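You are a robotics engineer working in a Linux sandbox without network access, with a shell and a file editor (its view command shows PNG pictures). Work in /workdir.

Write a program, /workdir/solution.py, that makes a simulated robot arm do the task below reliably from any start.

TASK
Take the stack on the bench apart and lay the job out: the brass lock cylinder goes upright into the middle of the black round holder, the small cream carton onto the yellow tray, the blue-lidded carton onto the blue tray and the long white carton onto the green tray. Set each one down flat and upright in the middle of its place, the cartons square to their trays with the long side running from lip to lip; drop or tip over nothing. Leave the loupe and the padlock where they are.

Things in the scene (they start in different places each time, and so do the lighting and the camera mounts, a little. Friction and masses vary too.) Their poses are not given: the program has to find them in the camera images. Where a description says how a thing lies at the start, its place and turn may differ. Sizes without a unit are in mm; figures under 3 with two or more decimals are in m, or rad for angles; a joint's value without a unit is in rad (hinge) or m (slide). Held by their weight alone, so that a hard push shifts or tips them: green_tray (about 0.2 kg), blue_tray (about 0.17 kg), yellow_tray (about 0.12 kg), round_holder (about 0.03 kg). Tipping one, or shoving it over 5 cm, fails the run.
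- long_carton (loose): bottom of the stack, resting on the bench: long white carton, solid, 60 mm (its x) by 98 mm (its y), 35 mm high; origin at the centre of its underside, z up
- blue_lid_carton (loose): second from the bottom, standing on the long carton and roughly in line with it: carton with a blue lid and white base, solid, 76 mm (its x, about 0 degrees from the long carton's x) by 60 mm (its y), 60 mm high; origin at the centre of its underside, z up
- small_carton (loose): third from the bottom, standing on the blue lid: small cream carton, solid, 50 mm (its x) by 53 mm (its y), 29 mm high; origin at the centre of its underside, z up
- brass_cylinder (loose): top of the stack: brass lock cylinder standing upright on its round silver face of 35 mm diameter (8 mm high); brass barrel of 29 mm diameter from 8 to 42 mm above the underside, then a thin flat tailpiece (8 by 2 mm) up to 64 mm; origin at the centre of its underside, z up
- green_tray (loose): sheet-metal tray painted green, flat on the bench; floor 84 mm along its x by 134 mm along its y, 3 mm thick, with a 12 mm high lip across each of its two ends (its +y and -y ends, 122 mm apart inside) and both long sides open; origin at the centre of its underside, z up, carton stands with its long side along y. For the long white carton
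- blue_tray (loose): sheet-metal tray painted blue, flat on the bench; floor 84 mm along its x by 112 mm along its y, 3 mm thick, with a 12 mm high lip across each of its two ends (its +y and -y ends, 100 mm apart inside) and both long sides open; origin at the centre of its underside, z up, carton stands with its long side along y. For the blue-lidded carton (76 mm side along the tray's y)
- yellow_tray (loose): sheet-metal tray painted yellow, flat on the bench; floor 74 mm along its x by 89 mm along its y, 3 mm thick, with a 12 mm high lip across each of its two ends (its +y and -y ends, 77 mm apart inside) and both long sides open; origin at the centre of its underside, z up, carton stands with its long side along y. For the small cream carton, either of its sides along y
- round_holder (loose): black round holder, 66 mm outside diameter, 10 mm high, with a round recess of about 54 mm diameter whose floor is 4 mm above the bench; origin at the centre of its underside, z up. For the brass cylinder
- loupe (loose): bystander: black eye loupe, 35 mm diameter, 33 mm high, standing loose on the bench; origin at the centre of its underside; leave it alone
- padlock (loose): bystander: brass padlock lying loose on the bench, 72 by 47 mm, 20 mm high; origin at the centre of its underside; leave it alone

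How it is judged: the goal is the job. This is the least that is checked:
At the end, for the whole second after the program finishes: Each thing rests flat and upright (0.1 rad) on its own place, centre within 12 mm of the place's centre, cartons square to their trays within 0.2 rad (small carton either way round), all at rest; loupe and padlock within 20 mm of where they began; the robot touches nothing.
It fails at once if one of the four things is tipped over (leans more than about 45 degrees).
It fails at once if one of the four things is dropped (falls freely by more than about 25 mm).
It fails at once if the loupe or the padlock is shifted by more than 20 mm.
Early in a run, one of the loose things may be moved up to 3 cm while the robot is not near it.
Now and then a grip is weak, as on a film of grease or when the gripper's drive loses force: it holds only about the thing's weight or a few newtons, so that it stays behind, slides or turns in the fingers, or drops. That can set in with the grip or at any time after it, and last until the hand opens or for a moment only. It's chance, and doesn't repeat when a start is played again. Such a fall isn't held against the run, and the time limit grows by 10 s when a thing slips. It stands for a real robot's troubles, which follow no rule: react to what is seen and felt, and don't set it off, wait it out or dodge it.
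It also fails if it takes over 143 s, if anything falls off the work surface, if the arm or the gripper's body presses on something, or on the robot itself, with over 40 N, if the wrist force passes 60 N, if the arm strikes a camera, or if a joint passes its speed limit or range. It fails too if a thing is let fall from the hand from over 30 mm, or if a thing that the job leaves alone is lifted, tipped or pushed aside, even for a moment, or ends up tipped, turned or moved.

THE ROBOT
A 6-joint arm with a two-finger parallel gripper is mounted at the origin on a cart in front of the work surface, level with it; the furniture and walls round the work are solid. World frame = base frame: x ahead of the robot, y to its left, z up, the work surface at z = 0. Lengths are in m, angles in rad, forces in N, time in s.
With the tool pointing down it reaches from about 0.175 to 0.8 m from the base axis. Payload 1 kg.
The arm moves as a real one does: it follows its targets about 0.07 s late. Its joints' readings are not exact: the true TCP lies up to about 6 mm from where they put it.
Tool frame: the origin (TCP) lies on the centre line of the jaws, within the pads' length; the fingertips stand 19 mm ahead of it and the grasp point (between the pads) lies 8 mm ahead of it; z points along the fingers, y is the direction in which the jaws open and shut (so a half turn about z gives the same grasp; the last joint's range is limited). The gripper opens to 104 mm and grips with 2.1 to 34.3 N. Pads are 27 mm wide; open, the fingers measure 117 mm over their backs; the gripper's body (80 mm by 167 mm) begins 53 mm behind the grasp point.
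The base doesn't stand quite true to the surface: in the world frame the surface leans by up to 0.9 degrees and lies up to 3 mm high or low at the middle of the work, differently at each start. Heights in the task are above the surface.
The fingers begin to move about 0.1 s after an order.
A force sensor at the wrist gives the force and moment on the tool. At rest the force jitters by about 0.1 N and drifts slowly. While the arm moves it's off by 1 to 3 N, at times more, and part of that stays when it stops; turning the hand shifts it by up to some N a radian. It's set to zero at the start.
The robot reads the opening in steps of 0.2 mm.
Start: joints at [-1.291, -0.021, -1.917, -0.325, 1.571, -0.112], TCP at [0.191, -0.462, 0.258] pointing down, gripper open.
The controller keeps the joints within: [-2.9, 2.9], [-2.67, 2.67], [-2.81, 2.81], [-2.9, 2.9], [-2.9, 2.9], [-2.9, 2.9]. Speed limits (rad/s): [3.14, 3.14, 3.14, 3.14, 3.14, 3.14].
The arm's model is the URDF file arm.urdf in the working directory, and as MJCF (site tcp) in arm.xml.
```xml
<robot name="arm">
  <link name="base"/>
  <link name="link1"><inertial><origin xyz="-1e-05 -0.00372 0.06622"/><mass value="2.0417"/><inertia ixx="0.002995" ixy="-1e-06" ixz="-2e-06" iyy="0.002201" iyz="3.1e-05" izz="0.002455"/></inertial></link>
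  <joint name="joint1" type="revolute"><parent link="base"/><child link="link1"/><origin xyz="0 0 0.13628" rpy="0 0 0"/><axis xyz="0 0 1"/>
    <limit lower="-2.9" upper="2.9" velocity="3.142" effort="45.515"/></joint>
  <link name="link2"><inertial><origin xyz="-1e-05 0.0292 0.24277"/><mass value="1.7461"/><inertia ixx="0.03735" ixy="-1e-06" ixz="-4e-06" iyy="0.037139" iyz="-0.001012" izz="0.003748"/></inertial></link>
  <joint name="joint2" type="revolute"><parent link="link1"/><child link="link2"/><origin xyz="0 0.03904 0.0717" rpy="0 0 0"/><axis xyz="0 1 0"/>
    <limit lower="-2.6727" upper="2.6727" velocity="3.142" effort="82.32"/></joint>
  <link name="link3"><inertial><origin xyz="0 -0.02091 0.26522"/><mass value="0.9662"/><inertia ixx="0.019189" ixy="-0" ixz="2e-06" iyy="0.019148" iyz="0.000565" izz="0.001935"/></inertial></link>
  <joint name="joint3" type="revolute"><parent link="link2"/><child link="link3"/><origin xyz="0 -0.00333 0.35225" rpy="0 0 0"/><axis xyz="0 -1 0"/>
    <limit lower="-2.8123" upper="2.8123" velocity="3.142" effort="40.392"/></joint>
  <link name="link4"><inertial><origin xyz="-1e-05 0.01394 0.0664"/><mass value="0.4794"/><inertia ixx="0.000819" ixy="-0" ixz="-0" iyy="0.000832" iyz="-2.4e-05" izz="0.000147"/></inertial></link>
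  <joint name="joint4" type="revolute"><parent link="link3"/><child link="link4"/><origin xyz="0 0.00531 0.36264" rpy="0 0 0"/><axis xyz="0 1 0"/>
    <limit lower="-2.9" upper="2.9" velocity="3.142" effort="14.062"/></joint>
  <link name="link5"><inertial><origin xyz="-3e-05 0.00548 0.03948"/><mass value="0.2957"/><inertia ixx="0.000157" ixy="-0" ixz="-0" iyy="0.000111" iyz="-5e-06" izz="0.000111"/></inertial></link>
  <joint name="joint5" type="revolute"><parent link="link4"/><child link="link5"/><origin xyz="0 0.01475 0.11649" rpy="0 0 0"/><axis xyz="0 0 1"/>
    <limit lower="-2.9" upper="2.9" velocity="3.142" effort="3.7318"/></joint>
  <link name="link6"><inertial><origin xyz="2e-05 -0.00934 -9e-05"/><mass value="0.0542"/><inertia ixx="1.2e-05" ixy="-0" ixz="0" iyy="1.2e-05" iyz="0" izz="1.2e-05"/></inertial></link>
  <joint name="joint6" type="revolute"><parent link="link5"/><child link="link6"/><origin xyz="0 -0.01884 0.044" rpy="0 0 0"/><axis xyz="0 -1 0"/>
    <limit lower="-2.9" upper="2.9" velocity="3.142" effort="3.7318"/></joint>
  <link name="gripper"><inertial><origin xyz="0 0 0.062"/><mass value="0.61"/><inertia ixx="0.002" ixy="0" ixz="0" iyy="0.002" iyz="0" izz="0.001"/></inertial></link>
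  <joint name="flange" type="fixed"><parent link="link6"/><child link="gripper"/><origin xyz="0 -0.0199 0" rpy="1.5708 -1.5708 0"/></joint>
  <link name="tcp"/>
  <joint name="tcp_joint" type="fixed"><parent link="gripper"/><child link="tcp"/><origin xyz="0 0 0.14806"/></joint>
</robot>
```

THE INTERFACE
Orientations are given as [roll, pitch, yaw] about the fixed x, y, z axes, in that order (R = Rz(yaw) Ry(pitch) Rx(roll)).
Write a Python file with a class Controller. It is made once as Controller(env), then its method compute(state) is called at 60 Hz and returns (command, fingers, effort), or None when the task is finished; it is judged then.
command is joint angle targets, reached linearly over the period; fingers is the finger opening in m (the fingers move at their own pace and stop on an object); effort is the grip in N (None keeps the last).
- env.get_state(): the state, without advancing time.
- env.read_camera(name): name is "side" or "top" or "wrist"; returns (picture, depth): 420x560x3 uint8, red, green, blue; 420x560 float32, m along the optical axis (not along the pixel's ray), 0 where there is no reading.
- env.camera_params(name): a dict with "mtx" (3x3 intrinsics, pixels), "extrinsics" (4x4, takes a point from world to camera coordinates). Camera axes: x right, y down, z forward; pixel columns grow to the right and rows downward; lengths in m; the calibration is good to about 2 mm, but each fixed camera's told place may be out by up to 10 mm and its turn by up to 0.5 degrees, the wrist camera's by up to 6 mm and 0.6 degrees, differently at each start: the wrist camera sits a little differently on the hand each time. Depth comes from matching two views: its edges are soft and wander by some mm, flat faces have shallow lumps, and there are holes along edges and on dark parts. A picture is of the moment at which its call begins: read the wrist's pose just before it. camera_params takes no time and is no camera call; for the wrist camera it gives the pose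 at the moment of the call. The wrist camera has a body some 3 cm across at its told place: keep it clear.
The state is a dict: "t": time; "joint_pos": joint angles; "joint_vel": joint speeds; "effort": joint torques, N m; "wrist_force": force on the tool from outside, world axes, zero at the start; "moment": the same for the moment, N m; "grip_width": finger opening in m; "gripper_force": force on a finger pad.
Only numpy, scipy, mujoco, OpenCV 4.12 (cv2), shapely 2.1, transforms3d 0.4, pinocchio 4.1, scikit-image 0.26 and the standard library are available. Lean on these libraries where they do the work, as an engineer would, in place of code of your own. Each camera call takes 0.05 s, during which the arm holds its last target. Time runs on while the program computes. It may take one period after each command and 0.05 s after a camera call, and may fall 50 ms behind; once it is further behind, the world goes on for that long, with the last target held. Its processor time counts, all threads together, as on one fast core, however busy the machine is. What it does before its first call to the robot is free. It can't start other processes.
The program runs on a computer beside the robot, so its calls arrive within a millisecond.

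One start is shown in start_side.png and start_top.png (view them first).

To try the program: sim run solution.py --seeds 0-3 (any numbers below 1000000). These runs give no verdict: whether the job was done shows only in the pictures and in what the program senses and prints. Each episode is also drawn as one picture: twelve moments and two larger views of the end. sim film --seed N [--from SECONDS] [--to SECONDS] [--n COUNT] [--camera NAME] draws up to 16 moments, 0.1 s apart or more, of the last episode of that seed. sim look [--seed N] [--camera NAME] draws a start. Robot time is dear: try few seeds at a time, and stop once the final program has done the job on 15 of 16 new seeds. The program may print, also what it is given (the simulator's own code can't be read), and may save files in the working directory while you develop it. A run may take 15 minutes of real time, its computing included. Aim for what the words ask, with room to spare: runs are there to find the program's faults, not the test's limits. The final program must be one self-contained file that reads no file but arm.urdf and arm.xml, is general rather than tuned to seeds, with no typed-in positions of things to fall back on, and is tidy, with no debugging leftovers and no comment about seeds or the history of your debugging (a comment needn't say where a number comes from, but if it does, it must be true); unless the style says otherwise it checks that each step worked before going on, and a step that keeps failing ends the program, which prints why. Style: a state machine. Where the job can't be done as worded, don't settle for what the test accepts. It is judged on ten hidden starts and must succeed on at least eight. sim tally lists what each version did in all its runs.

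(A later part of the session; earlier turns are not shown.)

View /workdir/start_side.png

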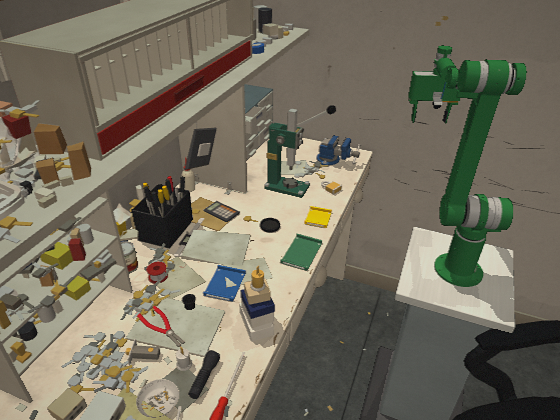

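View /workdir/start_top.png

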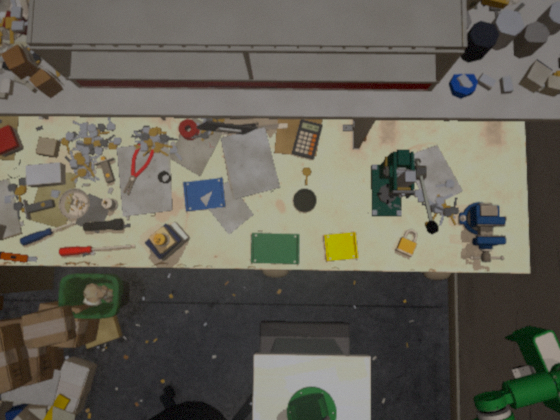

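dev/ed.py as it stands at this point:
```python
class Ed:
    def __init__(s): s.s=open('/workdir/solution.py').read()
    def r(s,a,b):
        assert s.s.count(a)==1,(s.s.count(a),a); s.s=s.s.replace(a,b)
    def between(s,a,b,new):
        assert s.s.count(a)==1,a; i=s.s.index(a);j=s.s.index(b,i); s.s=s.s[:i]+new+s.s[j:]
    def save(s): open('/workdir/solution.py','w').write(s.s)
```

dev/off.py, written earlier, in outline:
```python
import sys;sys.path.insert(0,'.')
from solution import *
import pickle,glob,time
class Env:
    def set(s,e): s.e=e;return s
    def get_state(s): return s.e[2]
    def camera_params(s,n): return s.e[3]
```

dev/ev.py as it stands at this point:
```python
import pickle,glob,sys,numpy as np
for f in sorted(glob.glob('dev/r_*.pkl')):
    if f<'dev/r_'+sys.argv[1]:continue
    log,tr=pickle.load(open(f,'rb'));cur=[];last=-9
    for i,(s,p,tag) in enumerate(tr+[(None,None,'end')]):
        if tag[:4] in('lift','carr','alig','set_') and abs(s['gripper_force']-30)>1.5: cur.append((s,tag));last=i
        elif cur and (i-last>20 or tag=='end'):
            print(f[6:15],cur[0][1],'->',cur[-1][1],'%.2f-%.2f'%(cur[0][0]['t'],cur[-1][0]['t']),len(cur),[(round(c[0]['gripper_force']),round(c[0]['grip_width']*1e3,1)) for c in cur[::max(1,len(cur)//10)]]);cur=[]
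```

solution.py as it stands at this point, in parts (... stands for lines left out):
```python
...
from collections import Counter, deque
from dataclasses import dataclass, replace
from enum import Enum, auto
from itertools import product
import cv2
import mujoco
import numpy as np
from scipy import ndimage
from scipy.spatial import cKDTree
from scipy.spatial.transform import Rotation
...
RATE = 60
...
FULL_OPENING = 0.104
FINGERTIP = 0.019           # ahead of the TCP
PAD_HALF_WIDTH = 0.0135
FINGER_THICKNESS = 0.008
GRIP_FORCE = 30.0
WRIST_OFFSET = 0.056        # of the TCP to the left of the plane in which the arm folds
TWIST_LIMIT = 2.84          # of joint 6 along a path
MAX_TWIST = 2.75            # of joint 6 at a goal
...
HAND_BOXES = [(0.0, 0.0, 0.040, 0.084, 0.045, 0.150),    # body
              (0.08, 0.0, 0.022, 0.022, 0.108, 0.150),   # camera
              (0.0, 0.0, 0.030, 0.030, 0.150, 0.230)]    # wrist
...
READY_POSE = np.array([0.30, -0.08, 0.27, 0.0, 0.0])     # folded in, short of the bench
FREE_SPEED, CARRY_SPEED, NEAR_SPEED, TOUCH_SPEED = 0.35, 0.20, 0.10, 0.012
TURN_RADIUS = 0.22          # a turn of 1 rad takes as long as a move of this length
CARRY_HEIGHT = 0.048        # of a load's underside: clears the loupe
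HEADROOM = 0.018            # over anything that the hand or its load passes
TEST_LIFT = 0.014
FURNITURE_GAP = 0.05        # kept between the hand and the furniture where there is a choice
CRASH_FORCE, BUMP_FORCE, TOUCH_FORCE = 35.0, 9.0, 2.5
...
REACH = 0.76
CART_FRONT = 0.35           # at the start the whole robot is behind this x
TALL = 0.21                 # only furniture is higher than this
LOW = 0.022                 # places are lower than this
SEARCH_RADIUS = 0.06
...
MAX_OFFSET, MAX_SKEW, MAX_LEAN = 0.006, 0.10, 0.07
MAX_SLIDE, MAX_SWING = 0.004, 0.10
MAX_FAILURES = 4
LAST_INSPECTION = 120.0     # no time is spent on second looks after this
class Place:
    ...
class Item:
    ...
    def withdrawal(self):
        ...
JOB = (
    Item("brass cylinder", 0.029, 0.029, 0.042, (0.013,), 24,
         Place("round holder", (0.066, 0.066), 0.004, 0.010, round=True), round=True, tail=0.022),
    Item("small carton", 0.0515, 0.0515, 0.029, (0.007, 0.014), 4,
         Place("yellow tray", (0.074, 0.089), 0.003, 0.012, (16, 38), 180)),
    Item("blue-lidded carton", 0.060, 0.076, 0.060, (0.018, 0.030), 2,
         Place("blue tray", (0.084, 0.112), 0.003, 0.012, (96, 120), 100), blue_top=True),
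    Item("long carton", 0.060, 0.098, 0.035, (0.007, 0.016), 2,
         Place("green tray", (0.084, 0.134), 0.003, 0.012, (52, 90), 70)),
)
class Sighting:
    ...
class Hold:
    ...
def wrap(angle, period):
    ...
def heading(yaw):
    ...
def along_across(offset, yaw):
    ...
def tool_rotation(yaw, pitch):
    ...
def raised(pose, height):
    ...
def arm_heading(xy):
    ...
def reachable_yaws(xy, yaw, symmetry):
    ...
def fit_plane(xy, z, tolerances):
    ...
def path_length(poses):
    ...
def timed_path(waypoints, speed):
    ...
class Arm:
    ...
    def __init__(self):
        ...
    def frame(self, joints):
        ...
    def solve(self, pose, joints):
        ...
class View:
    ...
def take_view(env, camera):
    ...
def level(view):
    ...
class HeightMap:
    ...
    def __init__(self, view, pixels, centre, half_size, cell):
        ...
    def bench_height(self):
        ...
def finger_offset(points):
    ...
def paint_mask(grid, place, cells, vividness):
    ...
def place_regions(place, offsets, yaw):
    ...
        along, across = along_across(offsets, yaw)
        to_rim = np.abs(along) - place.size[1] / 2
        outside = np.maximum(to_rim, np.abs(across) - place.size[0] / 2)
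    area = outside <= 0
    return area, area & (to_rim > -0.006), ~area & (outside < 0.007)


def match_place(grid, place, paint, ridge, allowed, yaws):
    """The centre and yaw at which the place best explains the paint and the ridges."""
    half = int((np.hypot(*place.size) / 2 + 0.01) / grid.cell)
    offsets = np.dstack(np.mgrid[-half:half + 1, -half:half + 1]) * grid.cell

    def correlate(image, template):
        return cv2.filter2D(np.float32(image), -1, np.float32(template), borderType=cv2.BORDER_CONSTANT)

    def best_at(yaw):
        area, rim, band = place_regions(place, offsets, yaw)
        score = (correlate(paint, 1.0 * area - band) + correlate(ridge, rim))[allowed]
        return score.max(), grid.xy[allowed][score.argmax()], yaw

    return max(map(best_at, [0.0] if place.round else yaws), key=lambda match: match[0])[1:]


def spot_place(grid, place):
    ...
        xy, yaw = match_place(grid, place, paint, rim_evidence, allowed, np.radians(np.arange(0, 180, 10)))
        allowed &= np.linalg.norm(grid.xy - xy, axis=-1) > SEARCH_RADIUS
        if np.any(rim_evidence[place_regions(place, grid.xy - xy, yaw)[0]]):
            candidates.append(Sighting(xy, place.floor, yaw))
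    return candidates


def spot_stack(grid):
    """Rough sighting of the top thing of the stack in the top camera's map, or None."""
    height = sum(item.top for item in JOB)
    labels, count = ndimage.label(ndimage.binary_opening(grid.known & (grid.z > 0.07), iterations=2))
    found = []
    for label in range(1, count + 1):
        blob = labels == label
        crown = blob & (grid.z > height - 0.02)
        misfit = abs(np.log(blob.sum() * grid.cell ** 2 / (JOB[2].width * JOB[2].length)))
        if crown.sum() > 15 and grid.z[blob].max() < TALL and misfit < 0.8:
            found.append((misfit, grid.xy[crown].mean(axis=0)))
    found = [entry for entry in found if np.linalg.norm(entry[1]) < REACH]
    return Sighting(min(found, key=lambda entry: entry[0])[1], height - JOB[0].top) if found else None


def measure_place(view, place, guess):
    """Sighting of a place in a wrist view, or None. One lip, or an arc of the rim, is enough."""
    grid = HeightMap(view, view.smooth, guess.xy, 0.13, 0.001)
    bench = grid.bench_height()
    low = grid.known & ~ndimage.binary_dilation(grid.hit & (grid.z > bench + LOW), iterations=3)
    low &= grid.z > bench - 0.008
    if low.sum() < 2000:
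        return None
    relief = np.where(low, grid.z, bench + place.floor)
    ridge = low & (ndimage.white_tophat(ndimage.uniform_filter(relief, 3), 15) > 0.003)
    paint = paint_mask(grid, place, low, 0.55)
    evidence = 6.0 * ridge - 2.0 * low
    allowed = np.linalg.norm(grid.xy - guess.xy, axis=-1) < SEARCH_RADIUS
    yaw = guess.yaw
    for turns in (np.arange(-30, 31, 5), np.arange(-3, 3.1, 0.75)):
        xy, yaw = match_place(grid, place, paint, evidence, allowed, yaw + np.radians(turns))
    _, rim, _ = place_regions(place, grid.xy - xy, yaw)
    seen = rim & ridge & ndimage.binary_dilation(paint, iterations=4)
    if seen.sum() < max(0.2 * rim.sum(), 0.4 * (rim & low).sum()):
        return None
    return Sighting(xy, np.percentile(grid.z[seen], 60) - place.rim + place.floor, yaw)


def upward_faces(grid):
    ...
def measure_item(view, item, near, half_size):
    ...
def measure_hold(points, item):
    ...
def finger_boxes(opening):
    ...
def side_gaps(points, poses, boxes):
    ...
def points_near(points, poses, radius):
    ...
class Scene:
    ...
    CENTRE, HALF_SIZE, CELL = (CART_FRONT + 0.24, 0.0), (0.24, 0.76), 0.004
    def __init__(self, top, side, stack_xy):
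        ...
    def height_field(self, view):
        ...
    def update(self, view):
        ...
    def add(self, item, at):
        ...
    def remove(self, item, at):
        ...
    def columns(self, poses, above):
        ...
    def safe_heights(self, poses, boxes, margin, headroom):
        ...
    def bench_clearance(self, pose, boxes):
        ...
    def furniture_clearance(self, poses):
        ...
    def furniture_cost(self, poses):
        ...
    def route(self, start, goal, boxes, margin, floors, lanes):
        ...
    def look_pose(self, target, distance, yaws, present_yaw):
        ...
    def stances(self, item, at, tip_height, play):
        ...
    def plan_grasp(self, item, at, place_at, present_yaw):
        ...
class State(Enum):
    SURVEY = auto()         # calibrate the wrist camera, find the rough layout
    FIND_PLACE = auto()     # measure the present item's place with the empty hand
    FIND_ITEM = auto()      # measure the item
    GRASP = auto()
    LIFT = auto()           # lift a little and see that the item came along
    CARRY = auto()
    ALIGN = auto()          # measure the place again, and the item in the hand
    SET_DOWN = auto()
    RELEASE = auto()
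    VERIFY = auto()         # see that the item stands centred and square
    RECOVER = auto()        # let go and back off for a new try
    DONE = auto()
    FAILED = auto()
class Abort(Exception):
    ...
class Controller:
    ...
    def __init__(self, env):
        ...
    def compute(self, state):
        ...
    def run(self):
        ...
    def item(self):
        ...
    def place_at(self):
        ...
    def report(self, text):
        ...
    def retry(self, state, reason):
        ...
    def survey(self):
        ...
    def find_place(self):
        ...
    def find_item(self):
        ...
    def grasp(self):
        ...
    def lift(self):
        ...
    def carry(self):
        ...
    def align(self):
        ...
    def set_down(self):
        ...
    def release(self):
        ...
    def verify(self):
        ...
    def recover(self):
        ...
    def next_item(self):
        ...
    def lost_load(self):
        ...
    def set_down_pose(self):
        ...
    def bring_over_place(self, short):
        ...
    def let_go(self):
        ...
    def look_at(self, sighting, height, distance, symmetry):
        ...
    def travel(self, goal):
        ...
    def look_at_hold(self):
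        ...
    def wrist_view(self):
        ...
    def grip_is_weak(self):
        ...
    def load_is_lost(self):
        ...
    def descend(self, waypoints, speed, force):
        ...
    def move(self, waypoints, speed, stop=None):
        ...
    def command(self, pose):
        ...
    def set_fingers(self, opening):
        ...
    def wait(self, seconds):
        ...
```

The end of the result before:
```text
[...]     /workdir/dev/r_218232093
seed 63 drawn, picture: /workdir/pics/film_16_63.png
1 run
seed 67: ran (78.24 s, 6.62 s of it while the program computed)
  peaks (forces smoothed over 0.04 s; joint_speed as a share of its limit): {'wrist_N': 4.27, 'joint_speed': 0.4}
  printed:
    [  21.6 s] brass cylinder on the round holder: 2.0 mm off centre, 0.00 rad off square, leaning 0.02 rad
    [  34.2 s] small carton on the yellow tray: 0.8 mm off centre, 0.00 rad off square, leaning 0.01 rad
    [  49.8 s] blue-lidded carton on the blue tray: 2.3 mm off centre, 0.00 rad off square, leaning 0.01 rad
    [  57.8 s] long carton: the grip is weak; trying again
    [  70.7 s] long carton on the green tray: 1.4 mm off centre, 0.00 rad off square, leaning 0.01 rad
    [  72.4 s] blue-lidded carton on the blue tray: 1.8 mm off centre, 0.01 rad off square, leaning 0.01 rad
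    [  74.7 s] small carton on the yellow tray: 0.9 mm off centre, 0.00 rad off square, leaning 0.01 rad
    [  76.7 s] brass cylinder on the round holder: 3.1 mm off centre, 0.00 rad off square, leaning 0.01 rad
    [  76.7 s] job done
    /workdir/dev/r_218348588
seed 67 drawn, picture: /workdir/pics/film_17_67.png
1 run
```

```bash
cd /workdir/dev; python3 - <<'E'
from ed import Ed
e=Ed()
e.between("def match_place(","def spot_stack",'''def place_scores(grid, place, paint, ridge, yaws):
    """How well the place explains the paint and the ridges, indexed [yaw, x, y] of its centre."""
    half = int((np.hypot(*place.size) / 2 + 0.01) / grid.cell)
    offsets = np.dstack(np.mgrid[-half:half + 1, -half:half + 1]) * grid.cell

    def correlate(image, template):
        return cv2.filter2D(np.float32(image), -1, np.float32(template), borderType=cv2.BORDER_CONSTANT)

    regions = (place_regions(place, offsets, yaw) for yaw in (yaws[:1] if place.round else yaws))
    return np.array([correlate(paint, 1.0 * area - band) + correlate(ridge, rim) for area, rim, band in regions])


def ring_scores(grid, radius):
    """How much darker a ring about each cell is than its surroundings, most of the way round."""
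    value = np.log(grid.rgb.max(axis=-1) + 30.0)

    def sample(distance, angle):
        return ndimage.shift(value, -distance * heading(angle) / grid.cell, order=1, mode="nearest")

    steps = [sample(radius + 0.006, angle) - sample(radius - 0.003, angle)
             for angle in np.radians(np.arange(0, 360, 20))]
    return np.percentile(steps, 20, axis=0, keepdims=True)


def best_match(grid, scores, yaws, allowed):
    turn, i, j = np.unravel_index(np.where(allowed, scores, -np.inf).argmax(), scores.shape)
    return grid.xy[i, j], yaws[turn], scores[turn, i, j]


def spot_place(grid, place):
    """Rough sightings of what may be the place in the top camera's map, likeliest first.

    Paper on the bench can hide all of a place but its lips or its rim.
    """
    flat = grid.known & (np.abs(ndimage.median_filter(grid.z, 7)) < 0.013)
    yaws = np.radians(np.arange(0, 180, 7.5))
    if place.round:
        scores = ring_scores(grid, place.size[0] / 2)
    else:
        paint = paint_mask(grid, place, flat, 1.0)
        scores = place_scores(grid, place, paint, paint, yaws)
    allowed = flat & (np.linalg.norm(grid.xy, axis=-1) < REACH)
    candidates = []
    for _ in range(3):
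        xy, yaw, score = best_match(grid, scores, yaws, allowed)
        allowed &= np.linalg.norm(grid.xy - xy, axis=-1) > SEARCH_RADIUS
        if score > 0:
            candidates.append(Sighting(xy, place.floor, yaw))
    return candidates


''')
e.r("""        xy, yaw = match_place(grid, place, paint, evidence, allowed, yaw + np.radians(turns))
""","""        yaws = yaw + np.radians(turns)
        xy, yaw, _ = best_match(grid, place_scores(grid, place, paint, evidence, yaws), yaws, allowed)
""")
e.r("+ place.floor, yaw)\n\n\ndef upward","+ place.floor, 0.0 if place.round else yaw)\n\n\ndef upward")
e.save()
E
cd ..; cat > dev/l3.py <<'E'
import sys;sys.path[:0]=['.','dev']
from off import *
for f in sorted(glob.glob('dev/r_*.pkl')):
    log,_=pickle.load(open(f,'rb'));top=level(take_view(Env().set(log[1]),''));g=HeightMap(top, top.points[..., 2] < 0.4, Scene.CENTRE, Scene.HALF_SIZE, 0.003)
    S=ring_scores(g,.033)[0];c=spot_place(g,JOB[0].place);ix=lambda s:tuple(((s.xy-g.corner)/g.cell).astype(int))
    print(f,c[0].xy,[round(float(S[ix(s)]),2) for s in c],'z',ndimage.median_filter(g.z,7)[ix(c[0])].round(4),[l.split('array')[1][:18] for l in open(f[:-3]+'txt') if 'find_place:brass' in l][-1])
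log,tr=pickle.load(open('dev/r_218232093.pkl','rb'));env=Env();c=Controller(env)
env.set(log[0]);view,local=c.wrist_view();fingers = ndimage.binary_closing(view.measured & (local[..., 2] < 0.04))
c.camera_error=finger_offset(local[ndimage.binary_erosion(fingers, iterations=2) & view.measured])
top,side=[level(take_view(env.set(e),'')) for e in log[1:3]]
st=spot_stack(HeightMap(top, top.points[..., 2] < 0.4, Scene.CENTRE, Scene.HALF_SIZE, 0.003));sc=Scene(top,side,st.xy)
for e in log[3:]:
    if e[0][:4] in('find','veri'):env.set(e);v=c.wrist_view()[0];sc.update(v)
it=JOB[2];at=measure_item(v,it,st.xy,.11);print(at);sc.remove(it,at)
for tip in (.01,)+it.tip_heights:
  for yaw in reachable_yaws(at.xy,at.yaw,4):
    p=np.array([*at.xy,at.z+tip+FINGERTIP,yaw,0]);print(p,sc.bench_clearance(p,finger_boxes(.084)),sc.bench_clearance(p,HAND_BOXES),sc.furniture_clearance(np.array([raised(p,h) for h in (0,.014,.02,.04,.06)])))
E
python3 dev/l3.py; cut -c1-200 dev/r_218232093.txt | grep -E "find|grasp"
```

View /workdir/pics/film_16_63.png

```text
dev/r_216078762.pkl [0.6095 0.3065] [0.85, 0.19, 0.03] z 0.0027 ([0.618, 0.297]), 
dev/r_216085742.pkl [0.5045 0.0185] [0.83, 0.11, 0.05] z 0.0038 ([0.498, 0.017]), 
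dev/r_216337680.pkl [0.4715 0.4415] [0.83, 0.02, 0.02] z 0.0029 ([0.476, 0.442]), 
dev/r_216339995.pkl [0.6305 0.0725] [0.62, 0.1, 0.03] z 0.0004 ([0.634, 0.074]), 
dev/r_216343685.pkl [ 0.5495 -0.0595] [0.69, 0.1, 0.02] z 0.0052 ([ 0.552, -0.051])
dev/r_216351330.pkl [0.4805 0.1475] [0.49, 0.09, 0.04] z 0.0024 ([0.482, 0.153]), 
dev/r_216407030.pkl [ 0.4475 -0.0055] [0.58, 0.03, 0.03] z 0.0035 ([ 0.452, -0.002])
dev/r_216434345.pkl [0.5735 0.4475] [0.44, 0.09, 0.03] z 0.0093 ([0.563, 0.447]), 
dev/r_216434454.pkl [ 0.4595 -0.0205] [0.75, 0.02, 0.02] z 0.0043 ([ 0.48 , -0.011])
dev/r_216440520.pkl [ 0.4445 -0.0295] [0.64, 0.1, 0.04] z 0.0059 ([ 0.449, -0.034])
dev/r_218165336.pkl [0.5525 0.4475] [0.36, 0.04, 0.03] z 0.0073 ([0.545, 0.467]), 
dev/r_218232093.pkl [0.4415 0.3935] [0.69, 0.07, 0.03] z 0.0027 ([0.455, 0.411]), 
dev/r_218348588.pkl [0.6275 0.2495] [0.38, 0.04, 0.03] z 0.0001 ([0.62, 0.25]), 'z
Sighting(xy=array([0.6264, 0.1016]), z=np.float64(0.03922974066335066), yaw=np.float64(2.012389015447144), lean=np.float64(0.014577650031501873))
[0.6264 0.1016 0.0682 2.0124 0.    ] 0.010000000000000002 0.03 [ 0.0344  0.0293  0.0293  0.0178 -0.0022]
[ 0.6264  0.1016  0.0682 -1.1292  0.    ] 0.010000000000000002 0.03 [ 0.0344  0.0293  0.0293  0.0178 -0.0022]
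[0.6264 0.1016 0.0682 0.4416 0.    ] 0.00805155522780869 0.03 [0.0344 0.0293 0.0293 0.0178 0.0026]
[0.6264 0.1016 0.0762 2.0124 0.    ] 0.017999999999999995 0.03 [ 0.0298  0.0293  0.0293  0.0098 -0.0087]
[ 0.6264  0.1016  0.0762 -1.1292  0.    ] 0.017999999999999995 0.03 [ 0.0298  0.0293  0.0293  0.0098 -0.0087]
[0.6264 0.1016 0.0762 0.4416 0.    ] 0.016051555227808684 0.03 [0.0298 0.0293 0.0293 0.0098 0.0026]
[0.6264 0.1016 0.0882 2.0124 0.    ] 0.03 0.03 [ 0.0293  0.0238  0.0178 -0.0022 -0.0087]
[ 0.6264  0.1016  0.0882 -1.1292  0.    ] 0.03 0.03 [ 0.0293  0.0238  0.0178 -0.0022 -0.0087]
[0.6264 0.1016 0.0882 0.4416 0.    ] 0.028051555227808694 0.03 [0.0293 0.0238 0.0178 0.0026 0.0026]
8.3 find_place:brass pose [ 0.7925 -0.0125  0.204   1.5708  0.    ] w 0.1038 gf 0 F [-0.4 -0.2  0.1] | {'xy': array([0.4415, 0.3935]), 'z': 0.004, 'yaw': 0.0, 'lean': 0.0}
11.7 find_place:brass pose [0.4165 0.3935 0.144  0.     0.    ] w 0.1038 gf 0 F [-0.3  0.4 -0.2] | {'xy': array([0.455, 0.411]), 'z': 0.0093, 'yaw': 0.0, 'lean': 0.0}
14.1 find_item:brass pose [0.5437 0.0601 0.256  1.5708 0.    ] w 0.1038 gf 0 F [-0.1  0.1  0.2] | {'xy': array([0.6272, 0.1039]), 'z': 0.127, 'yaw': 3.1416, 'lean': 0.0137}
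19.1 grasp:brass pose [ 0.6272  0.1039  0.159  -2.3562  0.    ] w 0.0284 gf 30 F [ 0.2 -0.1  0.3] | 
29.8 find_place:small pose [ 0.4608  0.0341  0.143  -1.7453  0.    ] w 0.1038 gf 0 F [0.  0.1 0.2] | {'xy': array([0.468, 0.023]), 'z': 0.0071, 'yaw': 1.4704, 'lean': 0.0}
31.9 find_item:small pose [ 0.568   0.0514  0.214  -0.5236  0.    ] w 0.1038 gf 0 F [-0.   0.4 -0.4] | {'xy': array([0.6284, 0.0988]), 'z': 0.0987, 'yaw': 0.588, 'lean': 0.0164}
35.3 grasp:small pose [ 0.6284  0.0988  0.1247 -2.5536  0.    ] w 0.0495 gf 30 F [-0.3  0.3 -0.1] | 
44.5 find_place:blue- pose [ 0.3665 -0.1155  0.143  -1.5708  0.    ] w 0.1038 gf 0 F [0.1 0.  0. ] | {'xy': array([ 0.457, -0.15 ]), 'z': 0.0077, 'yaw': 1.5708, 'lean': 0.0}
46.7 find_item:blue- pose [ 0.596   0.0267  0.185  -0.1004  0.    ] w 0.1038 gf 0 F [ 0.1  0.6 -0. ] | {'xy': array([0.6302, 0.0981]), 'z': 0.0391, 'yaw': 2.0206, 'lean': 0.0122}
46.7 grasp:blue- pose [ 0.596   0.0267  0.185  -0.1004  0.    ] w 0.1038 gf 0 F [ 0.1  0.6 -0. ] | 
49.1 find_item:blue- pose [0.5735 0.0429 0.1891 2.0206 0.    ] w 0.1038 gf 0 F [-0.2  0.3 -0.2] | {'xy': array([0.6266, 0.101 ]), 'z': 0.0392, 'yaw': 2.0176, 'lean': 0.0134}
49.1 grasp:blue- pose [0.5735 0.0429 0.1891 2.0206 0.    ] w 0.1038 gf 0 F [-0.2  0.3 -0.2] | 
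52.2 find_item:blue- pose [ 0.5481  0.0911  0.1892 -1.124   0.    ] w 0.1038 gf 0 F [ 0.3 -0.1  0.1] | {'xy': array([0.6276, 0.0966]), 'z': 0.0392, 'yaw': 2.0183, 'lean': 0.0141}
52.2 grasp:blue- pose [ 0.5481  0.0911  0.1892 -1.124   0.    ] w 0.1038 gf 0 F [ 0.3 -0.1  0.1] | 
55.2 find_item:blue- pose [0.5708 0.0416 0.1892 2.0183 0.    ] w 0.1038 gf 0 F [-0.2 -0.3  0.5] | {'xy': array([0.6265, 0.1015]), 'z': 0.0392, 'yaw': 2.0132, 'lean': 0.0142}
55.2 grasp:blue- pose [0.5708 0.0416 0.1892 2.0183 0.    ] w 0.1038 gf 0 F [-0.2 -0.3  0.5] |
```

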